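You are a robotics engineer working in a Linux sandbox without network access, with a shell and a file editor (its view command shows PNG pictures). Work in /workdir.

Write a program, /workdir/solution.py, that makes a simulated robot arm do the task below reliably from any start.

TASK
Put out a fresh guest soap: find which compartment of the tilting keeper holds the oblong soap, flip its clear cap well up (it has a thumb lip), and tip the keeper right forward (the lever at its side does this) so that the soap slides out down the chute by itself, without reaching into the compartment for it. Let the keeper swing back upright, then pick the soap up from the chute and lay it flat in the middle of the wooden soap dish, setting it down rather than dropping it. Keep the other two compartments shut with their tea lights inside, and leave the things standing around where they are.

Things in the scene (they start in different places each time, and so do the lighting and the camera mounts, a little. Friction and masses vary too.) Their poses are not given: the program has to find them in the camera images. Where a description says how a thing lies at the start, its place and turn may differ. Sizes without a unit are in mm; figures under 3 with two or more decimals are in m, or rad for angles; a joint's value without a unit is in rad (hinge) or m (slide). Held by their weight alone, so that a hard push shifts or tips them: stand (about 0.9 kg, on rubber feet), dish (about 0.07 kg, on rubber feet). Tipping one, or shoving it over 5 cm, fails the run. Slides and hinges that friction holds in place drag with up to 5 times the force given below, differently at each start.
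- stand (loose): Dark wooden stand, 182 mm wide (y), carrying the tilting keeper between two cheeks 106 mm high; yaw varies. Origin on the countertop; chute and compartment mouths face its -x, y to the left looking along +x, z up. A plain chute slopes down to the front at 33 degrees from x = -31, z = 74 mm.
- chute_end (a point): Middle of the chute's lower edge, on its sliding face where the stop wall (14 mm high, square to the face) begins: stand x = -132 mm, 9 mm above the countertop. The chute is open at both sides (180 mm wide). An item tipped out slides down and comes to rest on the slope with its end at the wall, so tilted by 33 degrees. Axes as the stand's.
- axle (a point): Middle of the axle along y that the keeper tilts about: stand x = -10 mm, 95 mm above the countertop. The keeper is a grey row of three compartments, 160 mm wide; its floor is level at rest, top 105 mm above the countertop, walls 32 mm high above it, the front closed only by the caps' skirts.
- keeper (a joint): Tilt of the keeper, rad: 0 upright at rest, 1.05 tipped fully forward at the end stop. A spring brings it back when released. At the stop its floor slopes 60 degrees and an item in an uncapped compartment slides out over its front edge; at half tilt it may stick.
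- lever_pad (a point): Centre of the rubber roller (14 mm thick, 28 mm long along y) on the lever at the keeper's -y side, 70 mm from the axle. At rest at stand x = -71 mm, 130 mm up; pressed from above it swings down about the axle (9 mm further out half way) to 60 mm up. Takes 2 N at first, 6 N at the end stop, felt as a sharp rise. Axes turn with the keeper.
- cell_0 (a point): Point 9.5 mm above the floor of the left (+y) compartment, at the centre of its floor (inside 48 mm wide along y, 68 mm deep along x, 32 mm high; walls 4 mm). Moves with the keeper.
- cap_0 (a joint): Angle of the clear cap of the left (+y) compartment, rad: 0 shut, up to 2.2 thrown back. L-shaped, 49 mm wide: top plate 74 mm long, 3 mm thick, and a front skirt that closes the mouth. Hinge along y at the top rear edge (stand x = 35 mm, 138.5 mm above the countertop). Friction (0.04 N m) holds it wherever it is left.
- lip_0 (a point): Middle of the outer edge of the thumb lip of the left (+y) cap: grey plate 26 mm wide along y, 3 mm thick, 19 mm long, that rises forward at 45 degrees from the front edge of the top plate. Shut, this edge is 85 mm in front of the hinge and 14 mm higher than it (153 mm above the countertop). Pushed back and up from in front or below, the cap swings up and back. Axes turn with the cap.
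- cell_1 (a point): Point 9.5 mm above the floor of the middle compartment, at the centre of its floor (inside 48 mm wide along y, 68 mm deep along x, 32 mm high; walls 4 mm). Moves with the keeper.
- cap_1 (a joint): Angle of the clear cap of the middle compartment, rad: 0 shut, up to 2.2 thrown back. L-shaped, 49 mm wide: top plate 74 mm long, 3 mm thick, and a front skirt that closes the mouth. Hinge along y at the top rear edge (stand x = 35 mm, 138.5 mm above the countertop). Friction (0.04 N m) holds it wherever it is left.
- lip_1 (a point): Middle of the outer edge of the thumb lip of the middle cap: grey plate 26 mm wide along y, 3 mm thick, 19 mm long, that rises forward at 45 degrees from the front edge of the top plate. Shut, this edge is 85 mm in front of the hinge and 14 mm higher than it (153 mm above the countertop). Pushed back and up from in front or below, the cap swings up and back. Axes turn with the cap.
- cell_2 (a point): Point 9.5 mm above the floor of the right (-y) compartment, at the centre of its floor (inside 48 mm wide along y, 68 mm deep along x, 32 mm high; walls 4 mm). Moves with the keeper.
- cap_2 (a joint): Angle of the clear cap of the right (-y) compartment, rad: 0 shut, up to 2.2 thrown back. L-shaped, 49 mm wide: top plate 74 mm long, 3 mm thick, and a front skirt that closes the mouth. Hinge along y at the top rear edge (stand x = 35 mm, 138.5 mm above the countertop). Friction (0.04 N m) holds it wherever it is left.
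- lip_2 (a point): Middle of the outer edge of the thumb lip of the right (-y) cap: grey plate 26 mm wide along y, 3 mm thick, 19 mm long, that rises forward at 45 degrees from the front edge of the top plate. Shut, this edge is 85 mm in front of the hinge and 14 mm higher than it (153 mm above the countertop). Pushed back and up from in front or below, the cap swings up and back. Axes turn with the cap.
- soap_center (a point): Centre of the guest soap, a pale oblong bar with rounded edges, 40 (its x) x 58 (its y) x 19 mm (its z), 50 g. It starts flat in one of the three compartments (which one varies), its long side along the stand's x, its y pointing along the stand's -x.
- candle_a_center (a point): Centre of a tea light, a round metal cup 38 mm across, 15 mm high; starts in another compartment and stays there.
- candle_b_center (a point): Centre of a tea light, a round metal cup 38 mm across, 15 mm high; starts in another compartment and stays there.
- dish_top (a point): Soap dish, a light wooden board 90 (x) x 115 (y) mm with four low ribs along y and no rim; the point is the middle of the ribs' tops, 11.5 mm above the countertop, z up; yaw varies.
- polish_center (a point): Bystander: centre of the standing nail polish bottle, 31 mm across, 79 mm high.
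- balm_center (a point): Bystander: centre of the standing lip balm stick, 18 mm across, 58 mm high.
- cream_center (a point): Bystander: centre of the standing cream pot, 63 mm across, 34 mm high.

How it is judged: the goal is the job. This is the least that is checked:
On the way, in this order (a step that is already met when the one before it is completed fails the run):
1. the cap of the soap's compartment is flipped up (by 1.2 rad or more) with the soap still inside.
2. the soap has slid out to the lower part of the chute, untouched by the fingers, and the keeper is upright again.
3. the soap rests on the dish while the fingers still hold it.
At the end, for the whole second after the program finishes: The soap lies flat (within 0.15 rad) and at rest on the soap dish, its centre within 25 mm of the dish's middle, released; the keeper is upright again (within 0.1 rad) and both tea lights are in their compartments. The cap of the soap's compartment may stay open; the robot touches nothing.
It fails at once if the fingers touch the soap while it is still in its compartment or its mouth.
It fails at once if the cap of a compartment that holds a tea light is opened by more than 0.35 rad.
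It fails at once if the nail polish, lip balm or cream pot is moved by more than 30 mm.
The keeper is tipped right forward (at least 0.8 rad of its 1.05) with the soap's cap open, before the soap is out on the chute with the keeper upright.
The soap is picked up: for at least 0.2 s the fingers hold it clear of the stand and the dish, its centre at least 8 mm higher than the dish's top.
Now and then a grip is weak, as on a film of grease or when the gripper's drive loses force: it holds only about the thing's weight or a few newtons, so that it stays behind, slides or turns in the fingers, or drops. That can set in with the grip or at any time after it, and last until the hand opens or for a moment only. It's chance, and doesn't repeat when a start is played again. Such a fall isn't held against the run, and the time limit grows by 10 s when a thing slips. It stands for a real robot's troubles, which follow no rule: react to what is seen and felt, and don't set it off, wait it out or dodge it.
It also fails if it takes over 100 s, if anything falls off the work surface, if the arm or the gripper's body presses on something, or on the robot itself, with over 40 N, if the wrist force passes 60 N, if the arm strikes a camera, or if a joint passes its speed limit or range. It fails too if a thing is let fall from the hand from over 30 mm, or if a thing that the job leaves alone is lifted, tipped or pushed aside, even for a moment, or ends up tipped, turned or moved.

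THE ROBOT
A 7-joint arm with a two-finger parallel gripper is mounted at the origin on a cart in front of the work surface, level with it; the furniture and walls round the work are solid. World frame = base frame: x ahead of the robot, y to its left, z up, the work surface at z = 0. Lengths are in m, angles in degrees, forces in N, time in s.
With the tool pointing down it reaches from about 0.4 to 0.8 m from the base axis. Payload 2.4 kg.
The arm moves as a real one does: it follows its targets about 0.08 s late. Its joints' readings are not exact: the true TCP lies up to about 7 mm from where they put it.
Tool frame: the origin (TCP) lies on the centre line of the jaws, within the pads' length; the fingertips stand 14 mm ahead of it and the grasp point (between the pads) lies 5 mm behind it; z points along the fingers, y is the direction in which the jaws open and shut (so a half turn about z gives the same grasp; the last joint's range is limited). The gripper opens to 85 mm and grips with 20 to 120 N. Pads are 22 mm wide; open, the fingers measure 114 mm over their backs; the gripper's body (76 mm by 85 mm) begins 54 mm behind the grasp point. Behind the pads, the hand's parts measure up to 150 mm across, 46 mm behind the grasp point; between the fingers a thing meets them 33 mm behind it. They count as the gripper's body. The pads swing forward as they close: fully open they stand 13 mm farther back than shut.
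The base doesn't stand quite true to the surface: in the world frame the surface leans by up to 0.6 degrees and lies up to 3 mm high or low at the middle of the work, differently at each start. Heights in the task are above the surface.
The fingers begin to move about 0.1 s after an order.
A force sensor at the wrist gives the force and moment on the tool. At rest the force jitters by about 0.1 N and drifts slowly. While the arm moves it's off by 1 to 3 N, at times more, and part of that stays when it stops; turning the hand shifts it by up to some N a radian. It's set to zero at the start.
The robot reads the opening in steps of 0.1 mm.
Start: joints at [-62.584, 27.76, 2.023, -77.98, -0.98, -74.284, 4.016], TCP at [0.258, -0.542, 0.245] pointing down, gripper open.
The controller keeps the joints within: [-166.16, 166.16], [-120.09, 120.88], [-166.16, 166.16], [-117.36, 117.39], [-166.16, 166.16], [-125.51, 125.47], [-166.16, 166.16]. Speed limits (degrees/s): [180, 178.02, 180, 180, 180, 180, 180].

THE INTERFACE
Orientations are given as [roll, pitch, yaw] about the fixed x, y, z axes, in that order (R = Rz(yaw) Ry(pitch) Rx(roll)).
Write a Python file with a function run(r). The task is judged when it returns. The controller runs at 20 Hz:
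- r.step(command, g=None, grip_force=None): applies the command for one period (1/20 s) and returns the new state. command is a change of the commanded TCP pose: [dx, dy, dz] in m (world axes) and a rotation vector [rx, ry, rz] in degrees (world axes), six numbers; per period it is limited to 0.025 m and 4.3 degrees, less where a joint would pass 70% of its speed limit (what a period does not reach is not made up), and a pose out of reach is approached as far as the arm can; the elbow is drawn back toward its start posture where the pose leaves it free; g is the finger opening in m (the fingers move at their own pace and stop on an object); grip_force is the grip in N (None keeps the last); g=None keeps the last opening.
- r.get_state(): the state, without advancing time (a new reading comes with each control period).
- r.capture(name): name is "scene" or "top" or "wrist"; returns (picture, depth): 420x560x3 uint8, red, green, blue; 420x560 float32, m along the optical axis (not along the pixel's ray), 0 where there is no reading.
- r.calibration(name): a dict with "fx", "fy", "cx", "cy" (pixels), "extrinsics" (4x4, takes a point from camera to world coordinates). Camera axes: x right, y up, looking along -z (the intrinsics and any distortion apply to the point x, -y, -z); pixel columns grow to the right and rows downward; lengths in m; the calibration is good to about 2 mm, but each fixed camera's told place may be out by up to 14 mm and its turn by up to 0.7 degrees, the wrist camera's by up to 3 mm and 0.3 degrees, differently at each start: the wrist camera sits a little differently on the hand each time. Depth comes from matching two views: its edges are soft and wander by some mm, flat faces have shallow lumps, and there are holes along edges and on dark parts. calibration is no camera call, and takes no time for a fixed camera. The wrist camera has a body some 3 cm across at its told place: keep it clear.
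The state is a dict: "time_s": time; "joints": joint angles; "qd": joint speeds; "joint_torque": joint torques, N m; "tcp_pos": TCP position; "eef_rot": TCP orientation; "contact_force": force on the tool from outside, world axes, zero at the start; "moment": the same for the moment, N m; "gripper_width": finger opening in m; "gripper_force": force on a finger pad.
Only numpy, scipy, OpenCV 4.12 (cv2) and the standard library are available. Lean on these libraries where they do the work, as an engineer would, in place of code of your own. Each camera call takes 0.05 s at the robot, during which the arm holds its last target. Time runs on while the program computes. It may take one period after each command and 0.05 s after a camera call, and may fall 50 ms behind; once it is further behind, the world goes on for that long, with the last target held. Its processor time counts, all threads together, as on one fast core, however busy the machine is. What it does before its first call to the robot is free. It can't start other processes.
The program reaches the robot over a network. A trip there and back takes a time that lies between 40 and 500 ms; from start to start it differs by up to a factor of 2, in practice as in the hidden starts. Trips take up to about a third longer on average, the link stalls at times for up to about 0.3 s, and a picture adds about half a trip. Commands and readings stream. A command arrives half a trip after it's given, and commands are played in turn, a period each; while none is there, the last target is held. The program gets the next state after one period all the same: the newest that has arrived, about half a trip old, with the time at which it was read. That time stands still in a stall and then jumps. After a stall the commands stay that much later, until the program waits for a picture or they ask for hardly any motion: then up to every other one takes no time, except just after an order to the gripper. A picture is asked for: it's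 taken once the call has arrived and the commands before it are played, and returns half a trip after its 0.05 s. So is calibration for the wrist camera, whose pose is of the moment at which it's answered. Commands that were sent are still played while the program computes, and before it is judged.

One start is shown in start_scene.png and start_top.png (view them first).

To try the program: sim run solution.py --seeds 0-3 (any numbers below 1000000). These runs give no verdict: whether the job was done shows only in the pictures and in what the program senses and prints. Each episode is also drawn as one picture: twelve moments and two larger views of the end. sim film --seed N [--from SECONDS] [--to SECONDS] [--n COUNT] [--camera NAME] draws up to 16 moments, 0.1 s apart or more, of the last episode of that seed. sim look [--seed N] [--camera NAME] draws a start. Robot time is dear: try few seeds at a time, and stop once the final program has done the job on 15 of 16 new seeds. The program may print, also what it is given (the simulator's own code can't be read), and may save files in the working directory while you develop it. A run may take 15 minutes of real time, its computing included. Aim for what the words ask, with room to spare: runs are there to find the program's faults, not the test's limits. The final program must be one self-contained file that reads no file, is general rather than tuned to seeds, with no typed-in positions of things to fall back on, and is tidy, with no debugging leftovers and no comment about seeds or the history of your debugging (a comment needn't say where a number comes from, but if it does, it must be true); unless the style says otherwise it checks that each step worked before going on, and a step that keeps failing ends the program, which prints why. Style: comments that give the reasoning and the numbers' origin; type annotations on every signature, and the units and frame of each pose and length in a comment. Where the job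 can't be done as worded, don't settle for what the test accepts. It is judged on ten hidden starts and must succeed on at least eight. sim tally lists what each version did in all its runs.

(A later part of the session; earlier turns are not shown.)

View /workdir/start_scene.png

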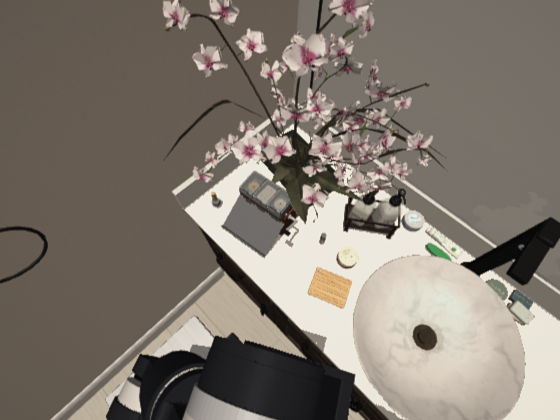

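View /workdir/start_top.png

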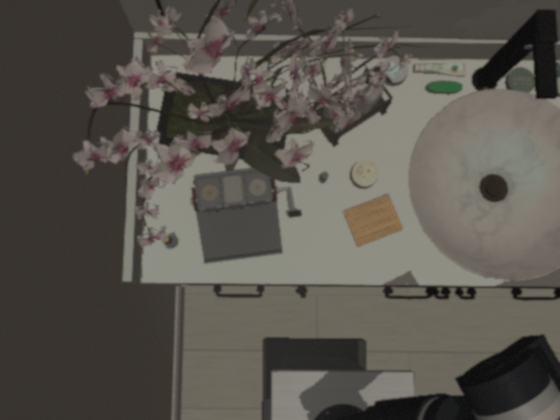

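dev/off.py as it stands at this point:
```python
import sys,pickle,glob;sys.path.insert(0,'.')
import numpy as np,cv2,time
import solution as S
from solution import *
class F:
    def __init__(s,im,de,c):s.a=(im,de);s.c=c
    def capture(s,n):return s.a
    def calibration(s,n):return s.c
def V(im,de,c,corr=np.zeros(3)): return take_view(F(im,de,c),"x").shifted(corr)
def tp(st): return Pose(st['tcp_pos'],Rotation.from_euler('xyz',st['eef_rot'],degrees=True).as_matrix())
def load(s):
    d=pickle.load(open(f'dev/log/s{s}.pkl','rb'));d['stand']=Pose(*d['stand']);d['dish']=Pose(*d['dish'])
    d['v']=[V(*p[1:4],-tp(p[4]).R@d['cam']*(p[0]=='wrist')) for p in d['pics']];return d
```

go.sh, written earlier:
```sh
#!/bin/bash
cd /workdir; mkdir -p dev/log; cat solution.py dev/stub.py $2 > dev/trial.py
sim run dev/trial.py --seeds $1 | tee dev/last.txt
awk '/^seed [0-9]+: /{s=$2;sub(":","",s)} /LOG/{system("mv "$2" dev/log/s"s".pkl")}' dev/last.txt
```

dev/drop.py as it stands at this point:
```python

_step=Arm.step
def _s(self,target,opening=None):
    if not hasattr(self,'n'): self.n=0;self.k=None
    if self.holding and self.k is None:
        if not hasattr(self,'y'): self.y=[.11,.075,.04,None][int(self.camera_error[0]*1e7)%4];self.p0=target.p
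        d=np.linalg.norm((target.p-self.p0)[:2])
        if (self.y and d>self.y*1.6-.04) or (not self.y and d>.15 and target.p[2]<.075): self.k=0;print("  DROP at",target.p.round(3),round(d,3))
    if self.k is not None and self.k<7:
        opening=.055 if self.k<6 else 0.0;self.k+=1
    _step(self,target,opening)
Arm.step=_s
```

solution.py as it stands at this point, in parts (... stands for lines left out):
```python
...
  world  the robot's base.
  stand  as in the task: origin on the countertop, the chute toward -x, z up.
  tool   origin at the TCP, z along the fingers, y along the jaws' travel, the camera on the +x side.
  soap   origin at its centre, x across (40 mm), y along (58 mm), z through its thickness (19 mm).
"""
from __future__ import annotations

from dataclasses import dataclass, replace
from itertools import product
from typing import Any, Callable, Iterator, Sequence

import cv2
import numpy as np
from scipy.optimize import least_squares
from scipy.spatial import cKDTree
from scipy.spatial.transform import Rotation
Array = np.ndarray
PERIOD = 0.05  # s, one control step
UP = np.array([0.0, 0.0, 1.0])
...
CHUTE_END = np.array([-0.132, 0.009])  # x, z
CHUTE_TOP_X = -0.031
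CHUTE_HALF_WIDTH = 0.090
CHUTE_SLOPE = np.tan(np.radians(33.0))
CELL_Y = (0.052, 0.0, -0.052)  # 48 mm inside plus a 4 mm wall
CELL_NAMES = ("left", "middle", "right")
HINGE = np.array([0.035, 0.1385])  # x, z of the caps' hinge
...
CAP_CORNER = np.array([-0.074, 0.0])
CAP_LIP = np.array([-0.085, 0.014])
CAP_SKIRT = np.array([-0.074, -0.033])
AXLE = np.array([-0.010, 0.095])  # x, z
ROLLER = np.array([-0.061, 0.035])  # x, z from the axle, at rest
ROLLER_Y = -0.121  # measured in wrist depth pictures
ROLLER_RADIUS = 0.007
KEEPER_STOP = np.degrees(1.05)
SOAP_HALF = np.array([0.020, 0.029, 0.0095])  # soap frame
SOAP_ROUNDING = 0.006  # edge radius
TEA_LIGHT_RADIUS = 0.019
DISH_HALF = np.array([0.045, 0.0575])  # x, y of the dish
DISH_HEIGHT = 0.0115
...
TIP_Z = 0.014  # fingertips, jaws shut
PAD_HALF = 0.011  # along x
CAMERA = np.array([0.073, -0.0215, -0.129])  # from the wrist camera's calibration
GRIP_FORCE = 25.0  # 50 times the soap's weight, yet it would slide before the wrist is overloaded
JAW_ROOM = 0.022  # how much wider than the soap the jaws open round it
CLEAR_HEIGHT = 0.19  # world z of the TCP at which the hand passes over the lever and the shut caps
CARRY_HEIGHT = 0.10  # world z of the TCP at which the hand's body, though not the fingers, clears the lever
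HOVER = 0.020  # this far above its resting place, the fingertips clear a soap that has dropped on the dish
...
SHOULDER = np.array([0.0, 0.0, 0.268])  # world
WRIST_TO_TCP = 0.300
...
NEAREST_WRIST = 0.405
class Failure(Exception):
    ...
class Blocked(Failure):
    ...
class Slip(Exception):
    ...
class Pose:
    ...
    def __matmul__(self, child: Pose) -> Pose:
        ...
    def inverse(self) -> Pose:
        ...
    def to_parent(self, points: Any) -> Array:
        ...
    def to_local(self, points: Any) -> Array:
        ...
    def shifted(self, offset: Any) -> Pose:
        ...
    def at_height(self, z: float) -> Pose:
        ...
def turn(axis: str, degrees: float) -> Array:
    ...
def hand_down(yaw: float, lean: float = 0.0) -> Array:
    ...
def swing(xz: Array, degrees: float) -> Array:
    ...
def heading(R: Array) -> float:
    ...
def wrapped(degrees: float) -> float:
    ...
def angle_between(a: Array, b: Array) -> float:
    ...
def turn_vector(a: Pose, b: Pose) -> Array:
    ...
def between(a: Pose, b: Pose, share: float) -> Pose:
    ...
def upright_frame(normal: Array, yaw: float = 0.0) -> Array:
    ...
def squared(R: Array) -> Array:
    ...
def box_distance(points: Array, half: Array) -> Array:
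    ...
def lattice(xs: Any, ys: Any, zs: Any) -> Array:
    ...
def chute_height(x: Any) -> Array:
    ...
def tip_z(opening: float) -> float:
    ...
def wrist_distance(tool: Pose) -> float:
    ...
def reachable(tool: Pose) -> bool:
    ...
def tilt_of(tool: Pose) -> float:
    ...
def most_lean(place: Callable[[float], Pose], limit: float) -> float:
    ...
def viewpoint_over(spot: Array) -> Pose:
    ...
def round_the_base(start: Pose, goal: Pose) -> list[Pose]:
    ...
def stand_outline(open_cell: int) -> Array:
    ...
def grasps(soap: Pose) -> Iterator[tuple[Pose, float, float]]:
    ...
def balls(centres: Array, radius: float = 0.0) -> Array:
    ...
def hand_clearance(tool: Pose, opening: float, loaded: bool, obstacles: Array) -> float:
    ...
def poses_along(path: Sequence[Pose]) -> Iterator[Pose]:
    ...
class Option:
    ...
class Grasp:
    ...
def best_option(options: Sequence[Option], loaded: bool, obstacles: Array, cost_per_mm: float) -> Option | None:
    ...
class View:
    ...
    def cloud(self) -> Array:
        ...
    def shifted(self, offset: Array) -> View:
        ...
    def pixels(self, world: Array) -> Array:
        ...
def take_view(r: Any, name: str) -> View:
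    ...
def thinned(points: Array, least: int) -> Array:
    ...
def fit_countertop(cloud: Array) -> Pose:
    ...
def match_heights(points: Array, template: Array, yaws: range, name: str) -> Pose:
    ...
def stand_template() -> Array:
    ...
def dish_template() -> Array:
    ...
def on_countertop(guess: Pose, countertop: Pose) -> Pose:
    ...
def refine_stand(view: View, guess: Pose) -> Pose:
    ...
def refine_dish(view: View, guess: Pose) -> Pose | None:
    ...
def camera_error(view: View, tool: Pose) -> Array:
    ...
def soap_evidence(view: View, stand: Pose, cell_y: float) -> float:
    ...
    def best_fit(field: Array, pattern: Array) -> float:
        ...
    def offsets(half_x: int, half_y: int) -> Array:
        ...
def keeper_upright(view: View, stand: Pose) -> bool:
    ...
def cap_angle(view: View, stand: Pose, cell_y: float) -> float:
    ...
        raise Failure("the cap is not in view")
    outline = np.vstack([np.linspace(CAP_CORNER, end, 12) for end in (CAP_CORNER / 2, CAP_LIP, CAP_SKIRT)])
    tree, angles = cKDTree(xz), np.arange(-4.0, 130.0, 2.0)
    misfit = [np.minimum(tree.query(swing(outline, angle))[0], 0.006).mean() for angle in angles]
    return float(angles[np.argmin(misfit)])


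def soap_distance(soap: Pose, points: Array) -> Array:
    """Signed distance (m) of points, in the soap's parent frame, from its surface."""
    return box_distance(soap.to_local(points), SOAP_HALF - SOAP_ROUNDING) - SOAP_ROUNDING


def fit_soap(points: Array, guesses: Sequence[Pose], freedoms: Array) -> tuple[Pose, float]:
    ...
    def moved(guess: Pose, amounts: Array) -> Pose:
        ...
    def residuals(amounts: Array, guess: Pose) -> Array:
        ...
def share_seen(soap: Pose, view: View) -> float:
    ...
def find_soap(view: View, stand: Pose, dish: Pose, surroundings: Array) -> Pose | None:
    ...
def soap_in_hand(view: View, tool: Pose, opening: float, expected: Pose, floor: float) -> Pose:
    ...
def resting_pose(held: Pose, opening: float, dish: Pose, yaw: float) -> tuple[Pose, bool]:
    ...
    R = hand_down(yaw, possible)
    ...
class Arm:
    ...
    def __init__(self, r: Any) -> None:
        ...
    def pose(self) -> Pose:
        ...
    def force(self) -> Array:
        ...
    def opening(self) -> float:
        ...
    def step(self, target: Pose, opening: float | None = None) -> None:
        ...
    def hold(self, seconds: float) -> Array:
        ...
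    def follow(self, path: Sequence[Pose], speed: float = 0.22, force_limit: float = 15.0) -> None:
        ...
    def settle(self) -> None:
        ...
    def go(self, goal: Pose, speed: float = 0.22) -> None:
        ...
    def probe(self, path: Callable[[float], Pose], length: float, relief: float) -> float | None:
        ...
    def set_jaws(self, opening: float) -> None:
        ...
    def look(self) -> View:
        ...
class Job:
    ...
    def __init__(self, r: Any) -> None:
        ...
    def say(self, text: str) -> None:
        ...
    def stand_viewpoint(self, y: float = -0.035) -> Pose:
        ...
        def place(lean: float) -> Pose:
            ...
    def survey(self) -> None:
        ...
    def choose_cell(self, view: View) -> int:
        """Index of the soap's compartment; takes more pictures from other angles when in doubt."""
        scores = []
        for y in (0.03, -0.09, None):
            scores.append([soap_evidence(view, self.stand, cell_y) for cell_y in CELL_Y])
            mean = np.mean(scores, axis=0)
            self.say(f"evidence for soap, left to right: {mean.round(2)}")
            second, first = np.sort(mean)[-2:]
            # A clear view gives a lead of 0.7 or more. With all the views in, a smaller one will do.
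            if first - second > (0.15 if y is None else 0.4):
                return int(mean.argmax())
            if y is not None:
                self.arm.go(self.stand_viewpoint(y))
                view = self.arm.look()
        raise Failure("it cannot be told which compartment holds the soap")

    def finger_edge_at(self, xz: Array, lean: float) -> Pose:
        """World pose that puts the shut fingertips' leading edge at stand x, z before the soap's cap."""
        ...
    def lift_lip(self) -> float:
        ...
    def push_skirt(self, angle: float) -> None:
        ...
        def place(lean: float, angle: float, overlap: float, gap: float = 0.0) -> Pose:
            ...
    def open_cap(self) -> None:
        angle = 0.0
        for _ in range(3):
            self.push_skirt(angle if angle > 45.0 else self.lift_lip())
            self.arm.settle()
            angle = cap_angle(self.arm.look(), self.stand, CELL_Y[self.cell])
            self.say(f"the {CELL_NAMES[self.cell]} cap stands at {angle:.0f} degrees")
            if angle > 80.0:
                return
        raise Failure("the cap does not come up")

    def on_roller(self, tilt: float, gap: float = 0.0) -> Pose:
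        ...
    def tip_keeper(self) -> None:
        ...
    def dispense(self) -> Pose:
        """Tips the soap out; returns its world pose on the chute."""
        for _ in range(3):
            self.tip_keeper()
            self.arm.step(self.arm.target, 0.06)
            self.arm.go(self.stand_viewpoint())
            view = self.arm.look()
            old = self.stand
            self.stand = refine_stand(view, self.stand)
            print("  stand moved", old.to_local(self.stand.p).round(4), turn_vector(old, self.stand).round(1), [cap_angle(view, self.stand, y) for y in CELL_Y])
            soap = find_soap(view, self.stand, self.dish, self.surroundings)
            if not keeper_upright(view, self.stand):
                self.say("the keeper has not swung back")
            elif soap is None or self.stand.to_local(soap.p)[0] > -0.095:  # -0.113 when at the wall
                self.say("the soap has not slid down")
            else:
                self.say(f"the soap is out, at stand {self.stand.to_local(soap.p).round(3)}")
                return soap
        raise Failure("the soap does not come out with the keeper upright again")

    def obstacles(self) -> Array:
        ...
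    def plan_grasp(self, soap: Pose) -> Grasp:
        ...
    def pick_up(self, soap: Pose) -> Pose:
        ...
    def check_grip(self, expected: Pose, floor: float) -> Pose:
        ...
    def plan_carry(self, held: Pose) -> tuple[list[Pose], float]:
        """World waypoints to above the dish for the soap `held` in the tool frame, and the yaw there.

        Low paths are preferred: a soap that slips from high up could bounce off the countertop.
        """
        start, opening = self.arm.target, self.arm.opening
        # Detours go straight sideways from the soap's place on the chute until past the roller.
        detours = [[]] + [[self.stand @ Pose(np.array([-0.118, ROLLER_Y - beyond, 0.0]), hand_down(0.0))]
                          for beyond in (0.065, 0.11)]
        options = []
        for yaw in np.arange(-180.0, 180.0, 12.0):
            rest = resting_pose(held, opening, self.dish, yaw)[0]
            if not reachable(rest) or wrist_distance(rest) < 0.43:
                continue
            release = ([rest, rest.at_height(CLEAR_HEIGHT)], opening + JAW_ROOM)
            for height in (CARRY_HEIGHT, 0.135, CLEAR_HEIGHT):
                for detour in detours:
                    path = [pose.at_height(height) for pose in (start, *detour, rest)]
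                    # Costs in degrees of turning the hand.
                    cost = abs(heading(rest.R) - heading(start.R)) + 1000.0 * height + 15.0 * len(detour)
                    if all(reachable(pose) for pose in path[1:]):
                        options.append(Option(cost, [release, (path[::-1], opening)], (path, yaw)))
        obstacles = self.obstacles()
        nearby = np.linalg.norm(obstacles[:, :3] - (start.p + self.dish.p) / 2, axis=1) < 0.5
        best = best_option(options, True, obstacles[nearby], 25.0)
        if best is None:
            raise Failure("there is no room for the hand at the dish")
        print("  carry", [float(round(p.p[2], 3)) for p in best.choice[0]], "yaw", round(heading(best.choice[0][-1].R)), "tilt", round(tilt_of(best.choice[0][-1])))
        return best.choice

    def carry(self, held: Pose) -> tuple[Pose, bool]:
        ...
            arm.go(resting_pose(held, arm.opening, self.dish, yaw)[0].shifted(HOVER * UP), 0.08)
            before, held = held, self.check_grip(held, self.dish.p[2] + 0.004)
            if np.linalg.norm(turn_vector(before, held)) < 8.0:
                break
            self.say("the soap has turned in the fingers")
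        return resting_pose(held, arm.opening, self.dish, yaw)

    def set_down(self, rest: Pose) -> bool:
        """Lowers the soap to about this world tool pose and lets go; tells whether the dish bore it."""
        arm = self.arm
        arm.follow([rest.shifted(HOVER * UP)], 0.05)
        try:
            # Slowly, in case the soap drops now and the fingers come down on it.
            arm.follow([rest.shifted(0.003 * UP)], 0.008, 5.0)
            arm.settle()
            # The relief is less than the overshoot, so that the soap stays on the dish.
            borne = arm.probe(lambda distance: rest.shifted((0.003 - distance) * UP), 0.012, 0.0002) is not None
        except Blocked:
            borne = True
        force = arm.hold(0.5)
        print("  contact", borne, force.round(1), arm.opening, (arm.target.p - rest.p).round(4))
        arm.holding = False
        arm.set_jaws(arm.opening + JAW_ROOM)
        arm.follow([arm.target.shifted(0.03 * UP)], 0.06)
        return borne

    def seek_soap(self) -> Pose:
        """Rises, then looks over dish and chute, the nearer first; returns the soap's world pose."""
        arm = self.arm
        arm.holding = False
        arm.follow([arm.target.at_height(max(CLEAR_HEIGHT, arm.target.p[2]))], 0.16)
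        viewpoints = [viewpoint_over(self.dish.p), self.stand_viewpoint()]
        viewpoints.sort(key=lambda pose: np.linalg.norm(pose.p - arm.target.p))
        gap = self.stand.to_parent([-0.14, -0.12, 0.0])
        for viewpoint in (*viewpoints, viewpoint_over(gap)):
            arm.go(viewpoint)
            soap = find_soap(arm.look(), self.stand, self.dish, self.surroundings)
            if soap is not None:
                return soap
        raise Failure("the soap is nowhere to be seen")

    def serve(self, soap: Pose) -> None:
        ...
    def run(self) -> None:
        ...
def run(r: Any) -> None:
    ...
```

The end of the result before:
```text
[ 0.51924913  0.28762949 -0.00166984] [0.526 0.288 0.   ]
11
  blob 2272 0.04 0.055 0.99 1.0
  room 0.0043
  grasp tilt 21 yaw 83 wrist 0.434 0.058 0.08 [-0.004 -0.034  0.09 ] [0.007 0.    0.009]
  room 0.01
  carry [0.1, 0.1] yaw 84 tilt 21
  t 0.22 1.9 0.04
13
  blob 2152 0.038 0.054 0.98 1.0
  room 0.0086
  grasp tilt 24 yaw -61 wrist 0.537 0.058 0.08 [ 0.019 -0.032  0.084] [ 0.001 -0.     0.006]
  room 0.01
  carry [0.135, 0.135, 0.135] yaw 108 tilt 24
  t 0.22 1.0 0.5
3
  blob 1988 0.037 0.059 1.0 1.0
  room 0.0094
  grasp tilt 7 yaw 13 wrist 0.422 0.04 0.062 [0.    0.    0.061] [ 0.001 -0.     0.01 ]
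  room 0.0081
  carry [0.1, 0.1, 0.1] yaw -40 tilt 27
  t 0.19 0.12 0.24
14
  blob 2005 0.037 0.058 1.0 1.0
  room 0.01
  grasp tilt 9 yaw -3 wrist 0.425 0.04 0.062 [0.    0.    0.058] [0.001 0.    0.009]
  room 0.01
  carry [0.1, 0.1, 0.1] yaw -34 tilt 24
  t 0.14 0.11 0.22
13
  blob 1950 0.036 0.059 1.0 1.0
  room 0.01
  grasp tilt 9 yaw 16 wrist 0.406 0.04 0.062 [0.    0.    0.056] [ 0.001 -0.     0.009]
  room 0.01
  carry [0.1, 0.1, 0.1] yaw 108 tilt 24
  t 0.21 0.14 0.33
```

```bash
cd /workdir; python3 - <<'E'
s=open('solution.py').read()
def rep(a,b):
    global s
    assert s.count(a)==1,a
    s=s.replace(a,b)
def span(a,b,new):
    global s
    i=s.index(a);j=s.index(b,i);s=s[:i]+new+s[j:]
span("    def go(","    def probe",'''    def is_at(self, goal: Pose, tolerance: float) -> bool:
        """Whether the TCP reads within `tolerance` (m) and a degree of a world pose."""
        return np.linalg.norm(self.pose.p - goal.p) < tolerance and np.linalg.norm(turn_vector(self.pose, goal)) < 1.0

    def go(self, goal: Pose, speed: float = 0.22) -> None:
        """A move in free space to a world pose, ending at rest; makes up what the controller left out."""
        for _ in range(3):
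            self.follow([goal], speed)
            self.settle()
            if not self.is_at(goal, 0.002):
                self.hold(0.3)
            if self.is_at(goal, 0.002):
                return
            print("  resync", (self.pose.p - goal.p).round(4), turn_vector(self.pose, goal).round(1), self.state["joints"].round())
            self.target = self.pose
        if not self.is_at(goal, 0.005):
            raise Failure(f"the arm cannot reach {goal.p.round(3)}")

''')
rep('''            if not reachable(rest) or wrist_distance(rest) < 0.43:
                continue
''','''            rotation = abs(heading(rest.R) - heading(start.R))
            # Beyond half a turn the hand would go round the other way, into its joint's limit.
            if not reachable(rest) or wrist_distance(rest) < 0.43 or rotation > 170.0:
                continue
''')
rep("cost = abs(heading(rest.R) - heading(start.R)) + 1000.0","cost = rotation + 1000.0")
span("    def set_down(","    def seek_soap",'''    def set_down(self, rest: Pose) -> bool:
        """Lowers the soap to about this world tool pose and lets go; tells whether the dish bore it."""
        arm = self.arm
        arm.follow([rest.shifted(HOVER * UP)], 0.05)
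        free = arm.force[2]
        # Slowly, in case the soap has slid, or drops now and the fingers come down on it.
        with suppress(Blocked):
            arm.follow([rest.shifted(0.003 * UP)], 0.008, 5.0)
        arm.settle()
        borne = False
        for _ in range(3):
            start = arm.target
            # The relief is less than the overshoot, so that the soap stays on the dish.
            felt = arm.probe(lambda distance: start.shifted(-distance * UP), start.p[2] - rest.p[2] + 0.008, 0.0002)
            borne = arm.hold(0.5)[2] - free > 1.5
            print("  contact", felt, borne, round(arm.force[2] - free, 1), arm.opening, (arm.target.p - rest.p).round(4))
            if borne or felt is None:
                break
        arm.holding = False
        arm.set_jaws(arm.opening + JAW_ROOM)
        arm.follow([arm.target.shifted(0.03 * UP)], 0.06, 25.0)
        return borne

''')
rep("from dataclasses","from contextlib import suppress\nfrom dataclasses")
rep('''def soap_distance(''','''def shows_tea_light(view: View, stand: Pose, cell_y: float) -> bool:
    """Whether the thing in an open compartment is too low for the soap, whose top is at 124 mm."""
    x, y, z = stand.to_local(view.cloud).T
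    top = z[(np.abs(x + 0.005) < 0.015) & (np.abs(y - cell_y) < 0.012) & (z > 0.10) & (z < 0.135)]
    return len(top) > 100 and np.median(top) < 0.122


def soap_distance(''')
rep('''            angle = cap_angle(self.arm.look(), self.stand, CELL_Y[self.cell])
''','''            view = self.arm.look()
            if shows_tea_light(view, self.stand, CELL_Y[self.cell]):
                raise Failure("the opened compartment does not hold the soap")
            angle = cap_angle(view, self.stand, CELL_Y[self.cell])
''')
open('solution.py','w').write(s)
E
cat > dev/t9.py <<'E'
from off import *
for s in range(15):
    d=load(s);v=d['v'][3];x,y,z=d['stand'].to_local(v.cloud).T
    top=z[(abs(x+.005)<.015)&(abs(y-CELL_Y[d['cell']])<.012)&(z>.1)&(z<.135)];print(s,len(top),np.median(top).round(4),end='; ')
E
python3 dev/t9.py; sed -i 's/self.y=\[.11,.075,.04,None\]\[int(self.camera_error\[0\]\*1e7)%4\]/self.y=1/; s/if (self.y and d>.*: self.k=0;/if target.p[1]<YD[0]: self.k=0;/' dev/drop.py; cat >> dev/drop.py <<'E'
YD=[0]
_pu=Job.pick_up
def _p(self,soap):
    YD[0]=self.stand.to_parent([-.115,-.085-.02*(int(self.stand.p[0]*1e6)%4),0])[1];return _pu(self,soap)
Job.pick_up=_p
E
dev/go.sh 11,13,15,16 dev/drop.py | grep -v -E "LOG|lip lean|roller|stand moved"
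```

```text
0 1331 0.124; 1 1357 0.1245; 2 1373 0.1249; 3 1368 0.1251; 4 1353 0.1239; 5 1341 0.1241; 6 1324 0.124; 7 1324 0.1249; 8 1330 0.1242; 9 1306 0.1237; 10 1307 0.1237; 11 1355 0.1247; 12 1347 0.1239; 13 1363 0.1241; 14 1333 0.124; seed 11: ran (88.59 s, 1.27 s of it while the program computed)
  peaks (forces smoothed over 0.04 s; joint_speed as a share of its limit): {'wrist_N': 12.65, 'joint_speed': 0.63}
  printed:
      dish True [ 0.013 -0.003 -0.01 ]
      6.4 s  stand at [ 0.51   0.252 -0.006], yaw 16; dish at [ 0.454 -0.043  0.007]
      6.4 s  evidence for soap, left to right: [-0.33  0.73 -0.19]
     15.5 s  the middle cap stands at 96 degrees
     24.7 s  the lever takes 6.5 N; its end stop was felt 0.0033
      blob 422 0.015 0.04 0.82 0.17
      blob 1963 0.037 0.058 1.0 1.0
     30.5 s  the soap is out, at stand [-0.111  0.002  0.033]
      room 0.0099
      grasp tilt 10 yaw 19 wrist 0.418 0.04 0.062 [0.    0.    0.063] [0.001 0.    0.009]
      joints [  54.   30.  -20. -117.    9.  -27.   10.] width 0.03952 [-4.1 -0.2 10.5] 25
      in hand 6711 1.0 [-0.      0.      0.0011] [ 0.  -0.7  0. ]
      room 0.01
      carry [0.1, 0.1, 0.1] yaw -37 tilt 23
      DROP at [0.428 0.117 0.1  ] 0.11
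     38.8 s  the soap slipped: the fingers have closed on nothing
      blob 2241 0.039 0.055 0.99 1.0
     41.2 s  the soap lies 132 mm from the dish's middle, 1 degrees from flat [-0.0484 -0.1227 -0.0014]
      room 0.0078
      grasp tilt 17 yaw 81 wrist 0.438 0.058 0.08 [-0.004 -0.027  0.09 ] [-0.001  0.     0.005]
      joints [   6.   31.   -3. -114.   32.  -36. -104.] width 0.057407999999999994 [-0.3  0.1  1.6] 27
     49.0 s  the soap slipped: the fingers have closed on nothing
      blob 2222 0.039 0.055 1.0 1.0
     52.5 s  the soap lies 130 mm from the dish's middle, 1 degrees from flat [-0.0441 -0.1225 -0.0017]
      room 0.0072
      grasp tilt 14 yaw 80 wrist 0.433 0.058 0.08 [-0.004 -0.022  0.09 ] [-0.001  0.     0.005]
      joints [   9.   31.   -4. -115.   29.  -34.  -98.] width 0.057407999999999994 [-0.9 -0.5 11.9] 27
     60.5 s  the soap slipped: the fingers have closed on nothing
      blob 2182 0.039 0.055 1.0 1.0
     64.0 s  the soap lies 130 mm from the dish's middle, 0 degrees from flat [-0.0425 -0.1231 -0.0017]
      room 0.0069
      grasp tilt 21 yaw 79 wrist 0.425 0.058 0.08 [0.    0.    0.089] [-0.001  0.     0.006]
      joints [   4.   31.   -4. -115.   40.  -36. -112.] width 0.057407999999999994 [-1.4 -1.2 12.2] 27
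      in hand 10023 1.0 [0.0017 0.     0.001 ] [-0.   0.5 -0. ]
      room 0.01
      carry [0.19, 0.19] yaw 83 tilt 20
      in hand 10057 0.99 [ 0.  0. -0.] [ 0.  -0.3  0. ]
      contact 0.003 True 10.8 0.057407999999999994 [0. 0. 0.]
      blob 2180 0.036 0.055 1.0 1.0
     87.0 s  the soap lies 2 mm from the dish's middle, 0 degrees from flat [0.0018 0.0009 0.0097]
     87.0 s  done
seed 13: ran (72.7 s, 0.69 s of it while the program computed)
  peaks (forces smoothed over 0.04 s; joint_speed as a share of its limit): {'wrist_N': 15.19, 'joint_speed': 0.48}
  printed:
      dish True [-0.007 -0.    -0.011]
      7.3 s  stand at [0.529 0.194 0.001], yaw 11; dish at [ 0.485 -0.07   0.012]
      7.3 s  evidence for soap, left to right: [-0.52 -0.82  0.68]
     16.8 s  the right cap stands at 96 degrees
     29.6 s  the lever takes 5.3 N; its end stop was felt 0.0092
      blob 1969 0.036 0.059 1.0 1.0
     35.9 s  the soap is out, at stand [-0.111 -0.048  0.033]
      room 0.01
      grasp tilt 9 yaw 16 wrist 0.407 0.04 0.062 [0.    0.    0.056] [0.001 0.    0.009]
      joints [  44.   30.  -25. -117.   17.  -29.   -8.] width 0.039312 [-3.8 -0.3 10.3] 25
      in hand 6672 1.0 [0.     0.     0.0022] [-0.   0.1  0. ]
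      room 0.01
      carry [0.1, 0.1, 0.1] yaw 108 tilt 24
      DROP at [0.439 0.045 0.1  ] 0.079
     44.5 s  the soap slipped: the fingers have closed on nothing
      blob 2059 0.036 0.056 0.99 1.0
     47.4 s  the soap lies 89 mm from the dish's middle, 1 degrees from flat [-0.0423  0.0786 -0.0023]
      room 0.0082
      grasp tilt 12 yaw 79 wrist 0.451 0.058 0.08 [0.    0.    0.085] [-0.001 -0.     0.005]
      joints [  -1.   31.   -1. -113.   22.  -36.  -99.] width 0.057511999999999994 [-0.2 -1.8 12.7] 26
      in hand 9952 1.0 [0.0006 0.     0.0017] [-0.   0.3 -0. ]
      room 0.01
      carry [0.1, 0.1] yaw 108 tilt 12
      in hand 9928 1.0 [0. 0. 0.] [ 0.  -0.5  0. ]
      contact 0.004600000000000001 True 12.0 0.057407999999999994 [ 0.      0.     -0.0016]
      blob 2235 0.036 0.054 1.0 1.0
     71.0 s  the soap lies 1 mm from the dish's middle, 0 degrees from flat [-0.     -0.0008  0.0096]
     71.0 s  done
seed 15: ran (70.08 s, 0.88 s of it while the program computed)
  peaks (forces smoothed over 0.04 s; joint_speed as a share of its limit): {'wrist_N': 21.87, 'joint_speed': 0.44}
  printed:
      dish True [ 0.006  0.001 -0.013]
      8.1 s  stand at [ 0.519  0.288 -0.002], yaw 14; dish at [ 0.525 -0.019  0.009]
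      8.1 s  evidence for soap, left to right: [ 0.77 -0.75 -0.63]
     17.8 s  the left cap stands at 96 degrees
     27.9 s  the lever takes 5.6 N; its end stop was felt 0.006900000000000001
      blob 2037 0.037 0.059 1.0 1.0
     34.2 s  the soap is out, at stand [-0.111  0.049  0.033]
      room 0.01
      grasp tilt 18 yaw 10 wrist 0.419 0.04 0.062 [0.    0.    0.059] [ 0.001 -0.     0.008]
      joints [  63.   31.  -20. -117.    7.  -17.   30.] width 0.039312 [-5.  -1.7  8.1] 26
      in hand 7579 1.0 [0.0007 0.     0.0021] [ 0.  -0.3 -0. ]
      room 0.01
      carry [0.1, 0.1, 0.1] yaw -98 tilt 15
      DROP at [0.434 0.15  0.1  ] 0.16
     43.6 s  the soap slipped: the fingers have closed on nothing
      blob 2136 0.039 0.054 1.0 1.0
     46.4 s  the soap lies 165 mm from the dish's middle, 1 degrees from flat [-0.0405  0.1602 -0.0024]
      room 0.0012
      grasp tilt 9 yaw 32 wrist 0.43 0.04 0.062 [-0.011 -0.008  0.084] [-0.     0.     0.007]
      joints [  24.   30.   -7. -116.   15.  -26.  -27.] width 0.039312 [-2.7 -1.  12. ] 26
      in hand 8508 1.0 [0.0007 0.     0.0025] [ 0.  -0.5 -0. ]
      room 0.01
      carry [0.1, 0.1] yaw 34 tilt 10
      in hand 8517 1.0 [0.0001 0.     0.    ] [ 0.  -0.2 -0. ]
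      contact 0.0044 True 14.8 0.039312 [ 0.      0.     -0.0014]
      blob 2178 0.036 0.054 1.0 1.0
     68.4 s  the soap lies 2 mm from the dish's middle, 0 degrees from flat [-0.0016  0.0004  0.0095]
     68.4 s  done
seed 16: ran (71.22 s, 0.57 s of it while the program computed)
  peaks (forces smoothed over 0.04 s; joint_speed as a share of its limit): {'wrist_N': 22.09, 'joint_speed': 0.69}
  printed:
      dish True [-0.008 -0.01  -0.011]
      7.8 s  stand at [0.51  0.253 0.002], yaw 2; dish at [ 0.503 -0.048  0.015]
      7.8 s  evidence for soap, left to right: [ 0.77 -0.42 -0.48]
     17.6 s  the left cap stands at 96 degrees
     27.3 s  the lever takes 5.5 N; its end stop was felt 0.0061
      blob 567 0.015 0.055 0.76 0.64
      blob 2025 0.037 0.059 1.0 1.0
     33.5 s  the soap is out, at stand [-0.111  0.048  0.034]
      room 0.01
      grasp tilt 18 yaw -3 wrist 0.424 0.04 0.062 [0.    0.    0.057] [ 0.001 -0.     0.008]
      joints [  67.   32.  -22. -117.   -3.  -20.   54.] width 0.039312 [-3.1 -0.6  7.7] 26
      in hand 7587 1.0 [0.0004 0.     0.001 ] [-0.  -0.2  0. ]
      room 0.01
      carry [0.1, 0.1, 0.1] yaw -44 tilt 15
      DROP at [0.398 0.098 0.1  ] 0.201
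     43.1 s  the soap slipped: the fingers have closed on nothing
      blob 2023 0.038 0.057 1.0 1.0
     46.3 s  the soap lies 152 mm from the dish's middle, 0 degrees from flat [-0.131   0.0765 -0.0023]
      room 0.0062
      grasp tilt 1 yaw 76 wrist 0.417 0.058 0.08 [0.    0.    0.084] [0.    0.    0.002]
      joints [  27.   31.  -16. -117.   15.  -35.  -75.] width 0.057407999999999994 [0.6 2.5 9. ] 26
      in hand 10114 1.0 [0.0002 0.     0.0012] [-0.   0.1 -0. ]
      room 0.01
      carry [0.1, 0.1] yaw 77 tilt 1
      in hand 10132 1.0 [-0.  0. -0.] [ 0.  -0.3  0. ]
      contact 0.004200000000000001 True 21.7 0.057407999999999994 [ 0.      0.     -0.0012]
      blob 2305 0.036 0.054 1.0 1.0
     69.5 s  the soap lies 0 mm from the dish's middle, 0 degrees from flat [-0.0003 -0.0002  0.0097]
     69.5 s  done
seed 11 drawn, picture: /workdir/pics/film_50_11.png
seed 13 drawn, picture: /workdir/pics/film_50_13.png
seed 15 drawn, picture: /workdir/pics/film_50_15.png
seed 16 drawn, picture: /workdir/pics/film_50_16.png
4 run
```

```bash
cd /workdir; cat > dev/t10.py <<'E'
from off import *
def tr(s,a,b,k=2):
    d=load(s);print('seed',s)
    for l in d['log'][::k]:
        if a<l[0]['time_s']<b: print(round(l[0]['time_s'],2),(1000*d['stand'].to_local(l[0]['tcp_pos'])).round(1),l[0]['contact_force'].round(1),round(l[0]['gripper_width'],4),round(l[0]['gripper_force'],1),round(l[1][2]*1000,2))
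def peak(s):
    d=load(s);l=max(d['log'],key=lambda l:np.linalg.norm(l[0]['contact_force']));return l[0]['time_s']
if __name__=='__main__':
  tr(11,46.8,48.8);tr(11,58.2,60.3)
  for s in(15,16):t=peak(s);tr(s,t-1.6,t+.6)
E
python3 dev/t10.py
```

```text
seed 11
46.86 [-104.6 -141.1   16.9] [-0.   0.5  0.1] 0.08 0.0 0.0
46.97 [-104.5 -140.9   15.9] [0.  0.4 0.3] 0.08 0.0 0.0
47.03 [-104.5 -140.9   15.8] [0.  0.2 0.3] 0.08 0.0 0.0
47.17 [-104.5 -140.9   15.8] [0.2 0.3 0.3] 0.08 0.0 0.0
47.27 [-104.5 -140.9   15.8] [0.1 0.3 0.3] 0.08 0.0 0.0
47.34 [-104.5 -140.9   15.8] [-0.   0.3  0.4] 0.0709 0.0 0.0
47.39 [-104.5 -140.9   15.8] [0.1 0.2 0.4] 0.0639 0.0 0.0
47.55 [-104.4 -141.    15.9] [-0.3 -0.5 10.8] 0.0574 27.3 0.0
47.66 [-104.4 -141.    15.8] [-0.3  0.1  1.6] 0.0574 27.2 0.0
47.77 [-104.4 -141.    15.8] [0.2 0.3 0.4] 0.0579 4.5 1.04
47.87 [-104.4 -141.    15.8] [0.2 0.3 0.3] 0.0579 4.2 2.24
47.96 [-104.4 -141.    15.8] [0.2 0.2 0.3] 0.0579 4.1 3.23
48.07 [-104.4 -141.    15.8] [ 0.   0.3 -0.1] 0.0579 4.1 3.99
48.16 [-105.  -140.5   17.4] [ 0.1  1.  -0.9] 0.0579 3.9 4.54
48.27 [-106.4 -142.6   22.7] [-0.   0.6 -0.4] 0.0579 3.0 4.87
48.35 [-107.6 -144.7   28.6] [-0.1  0.   0. ] 0.0577 3.0 4.98
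48.47 [-108.1 -147.7   38.7] [0.  0.2 0.1] 0.0443 0.0 4.87
48.57 [-108.9 -150.4   48.3] [ 0.3  0.1 -0.1] 0.0286 0.0 4.54
48.66 [-110.  -152.9   57.3] [0.1 0.6 0.6] 0.0139 0.0 3.99
48.77 [-111.2 -156.    68.1] [ 0.3 -0.4 -0. ] 0.0002 0.0 3.23
seed 11
58.26 [-109.  -142.1   17.7] [-0.   0.7  0.4] 0.08 0.0 0.0
58.37 [-108.8 -141.7   15.9] [0.3 0.6 0.3] 0.08 0.0 0.0
58.46 [-108.7 -141.5   15.1] [0.1 0.8 0.4] 0.08 0.0 0.0
58.56 [-108.7 -141.5   15. ] [0.1 0.5 0.4] 0.08 0.0 0.0
58.67 [-108.7 -141.5   15. ] [0.1 0.4 0.3] 0.08 0.0 0.0
58.76 [-108.7 -141.5   15. ] [0.2 0.5 0.4] 0.08 0.0 0.0
58.84 [-108.7 -141.5   15. ] [0.2 0.5 0.2] 0.0744 0.0 0.0
58.97 [-108.6 -141.5   15.1] [-3.3 -0.2  9.7] 0.0574 24.9 0.0
59.07 [-108.6 -141.5   15.1] [-0.9 -0.3 11.7] 0.0574 27.2 0.0
59.17 [-108.6 -141.6   15. ] [-0.1  0.3  0.3] 0.0574 27.3 0.36
59.23 [-108.6 -141.6   15. ] [ 0.2  0.5 -0. ] 0.0578 9.4 1.68
59.36 [-108.6 -141.6   15. ] [0.1 0.5 0.4] 0.0579 1.4 2.79
59.46 [-108.6 -141.6   15. ] [0.1 0.5 0.3] 0.0579 1.4 3.67
59.57 [-108.8 -141.2   15.7] [0.2 1.  0.2] 0.0579 1.3 4.33
59.67 [-109.9 -141.9   19.6] [0.1 0.3 0.1] 0.0579 1.1 4.77
59.76 [-111.2 -143.8   25.4] [0.1 0.5 0.1] 0.0579 0.8 4.99
59.87 [-112.1 -146.    34.3] [0.2 0.4 0.4] 0.0524 0.0 4.99
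59.95 [-112.4 -147.8   42.1] [0.3 0.1 0.2] 0.0396 0.0 4.77
60.05 [-113.2 -150.    51.9] [0.3 0.5 0.3] 0.0237 0.0 4.33
60.15 [-114.3 -152.3   62. ] [-0.1  0.6  0.1] 0.0077 0.0 3.67
60.25 [-115.4 -154.5   71.9] [-0.   0.6 -0.3] 0.0 0.0 2.79
seed 15
63.02 [ -71.6 -299.5   32.4] [-0.5 -0.2 -0.2] 0.0393 25.3 -0.1
63.11 [ -71.6 -299.5   32.2] [-0.4 -0.1 -0.1] 0.0393 25.3 -0.1
63.19 [ -71.6 -299.5   32.1] [-0.5 -0.2 -0.3] 0.0393 25.3 -0.1
63.32 [ -71.6 -299.5   31.8] [-0.3 -0.3 -0.3] 0.0393 25.3 -0.1
63.38 [ -71.6 -299.5   31.7] [-0.5 -0.1 -0.4] 0.0393 25.3 -0.1
63.52 [ -71.6 -299.5   31.6] [-1.3 -0.1  3.1] 0.0393 25.6 -0.1
63.6 [ -71.6 -299.5   31.6] [-2.4  0.2  5.7] 0.0393 25.9 0.0
63.71 [ -71.6 -299.5   31.6] [-3.3  0.4  8.4] 0.0393 26.2 0.0
63.8 [ -71.6 -299.5   31.5] [-4.   0.5 10.6] 0.0393 26.5 0.0
63.88 [ -71.6 -299.5   31.5] [-4.6  0.5 12.3] 0.0393 26.6 0.0
64.02 [ -71.6 -299.5   31.5] [-5.3  0.7 14.3] 0.0393 26.9 0.0
64.1 [ -71.6 -299.5   31.5] [-5.9  0.8 15.1] 0.0393 27.0 0.0
64.21 [ -71.6 -299.5   31.5] [-6.7  0.9 16.9] 0.0393 27.2 0.0
64.3 [ -71.6 -299.5   31.5] [-6.6  1.1 18.5] 0.0393 27.3 0.0
64.42 [ -71.6 -299.5   31.5] [-7.4  1.1 19.9] 0.0393 27.5 0.0
64.52 [ -71.6 -299.5   31.4] [-8.   1.2 20.9] 0.0393 27.6 0.0
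64.59 [ -71.3 -299.6   31. ] [ 0.3 -0.6  0.7] 0.0464 0.0 0.0
64.71 [ -71.6 -299.5   30.6] [-0.5 -0.3  0.3] 0.061 0.0 0.0
64.81 [ -71.6 -299.5   30.6] [-0.5 -0.3  0.3] 0.0614 0.0 2.28
64.88 [ -71.6 -299.6   30.6] [-0.5 -0.3  0.2] 0.0614 0.0 4.08
64.98 [ -71.6 -299.6   30.6] [-0.5 -0.2  0.3] 0.0614 0.0 4.44
65.09 [ -71.6 -299.5   30.6] [-0.5 -0.2  0.3] 0.0614 0.0 3.36
seed 16
62.77 [ -16.9 -302.2   26.6] [ 0.2  1.6 -0.4] 0.0574 26.8 -0.1
62.84 [ -16.9 -302.2   26.5] [ 0.2  1.7 -0.4] 0.0574 26.8 -0.1
62.95 [ -16.9 -302.2   26.3] [ 0.4  1.4 -0.6] 0.0574 26.8 -0.1
63.06 [ -16.9 -302.2   26.1] [ 0.4  1.6 -0.5] 0.0574 26.8 -0.1
63.17 [ -16.8 -302.2   25.9] [ 0.1  1.5 -0.5] 0.0574 26.8 -0.1
63.28 [ -16.8 -302.2   25.8] [ 0.4  1.3 -0.4] 0.0574 26.8 -0.1
63.37 [ -16.8 -302.2   25.6] [ 0.1  1.4 -0.3] 0.0574 26.8 -0.1
63.48 [ -16.8 -302.2   25.4] [ 0.3  1.5 -0.4] 0.0574 26.8 -0.1
63.58 [ -16.8 -302.2   25.3] [ 0.3  1.4 -0.3] 0.0574 26.8 -0.1
63.67 [ -16.7 -302.2   25.2] [0.2 1.6 0.3] 0.0574 26.9 -0.1
63.74 [ -16.7 -302.2   25.1] [-0.1  1.6  1.5] 0.0574 27.1 0.2
63.84 [ -16.7 -302.2   25. ] [-0.6  1.9  5.1] 0.0574 27.5 0.0
63.92 [ -16.7 -302.2   25. ] [-1.3  2.2  8.6] 0.0574 27.8 0.0
64.07 [ -16.7 -302.2   25. ] [-2.8  2.8 14. ] 0.0574 28.5 0.0
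64.17 [ -16.7 -302.2   24.9] [-3.7  3.3 17.9] 0.0574 28.9 0.0
64.28 [ -16.7 -302.2   24.9] [-4.7  3.6 21.1] 0.0574 29.3 0.0
64.34 [ -16.7 -302.2   24.9] [-4.7  3.8 21.1] 0.0574 29.3 0.0
64.47 [ -16.7 -302.2   24.9] [-4.5  3.7 20.8] 0.0574 29.2 0.0
64.55 [ -16.7 -302.2   24.9] [-4.4  3.6 20.7] 0.0574 29.2 0.0
64.67 [ -16.7 -302.2   24.9] [-4.2  3.6 20.4] 0.0574 29.2 0.0
64.72 [ -16.7 -302.2   24.9] [-4.1  3.5 20.4] 0.0574 29.2 0.0
64.88 [ -16.5 -302.1   24.2] [0.1 1.6 0.1] 0.0691 0.0 0.0
```

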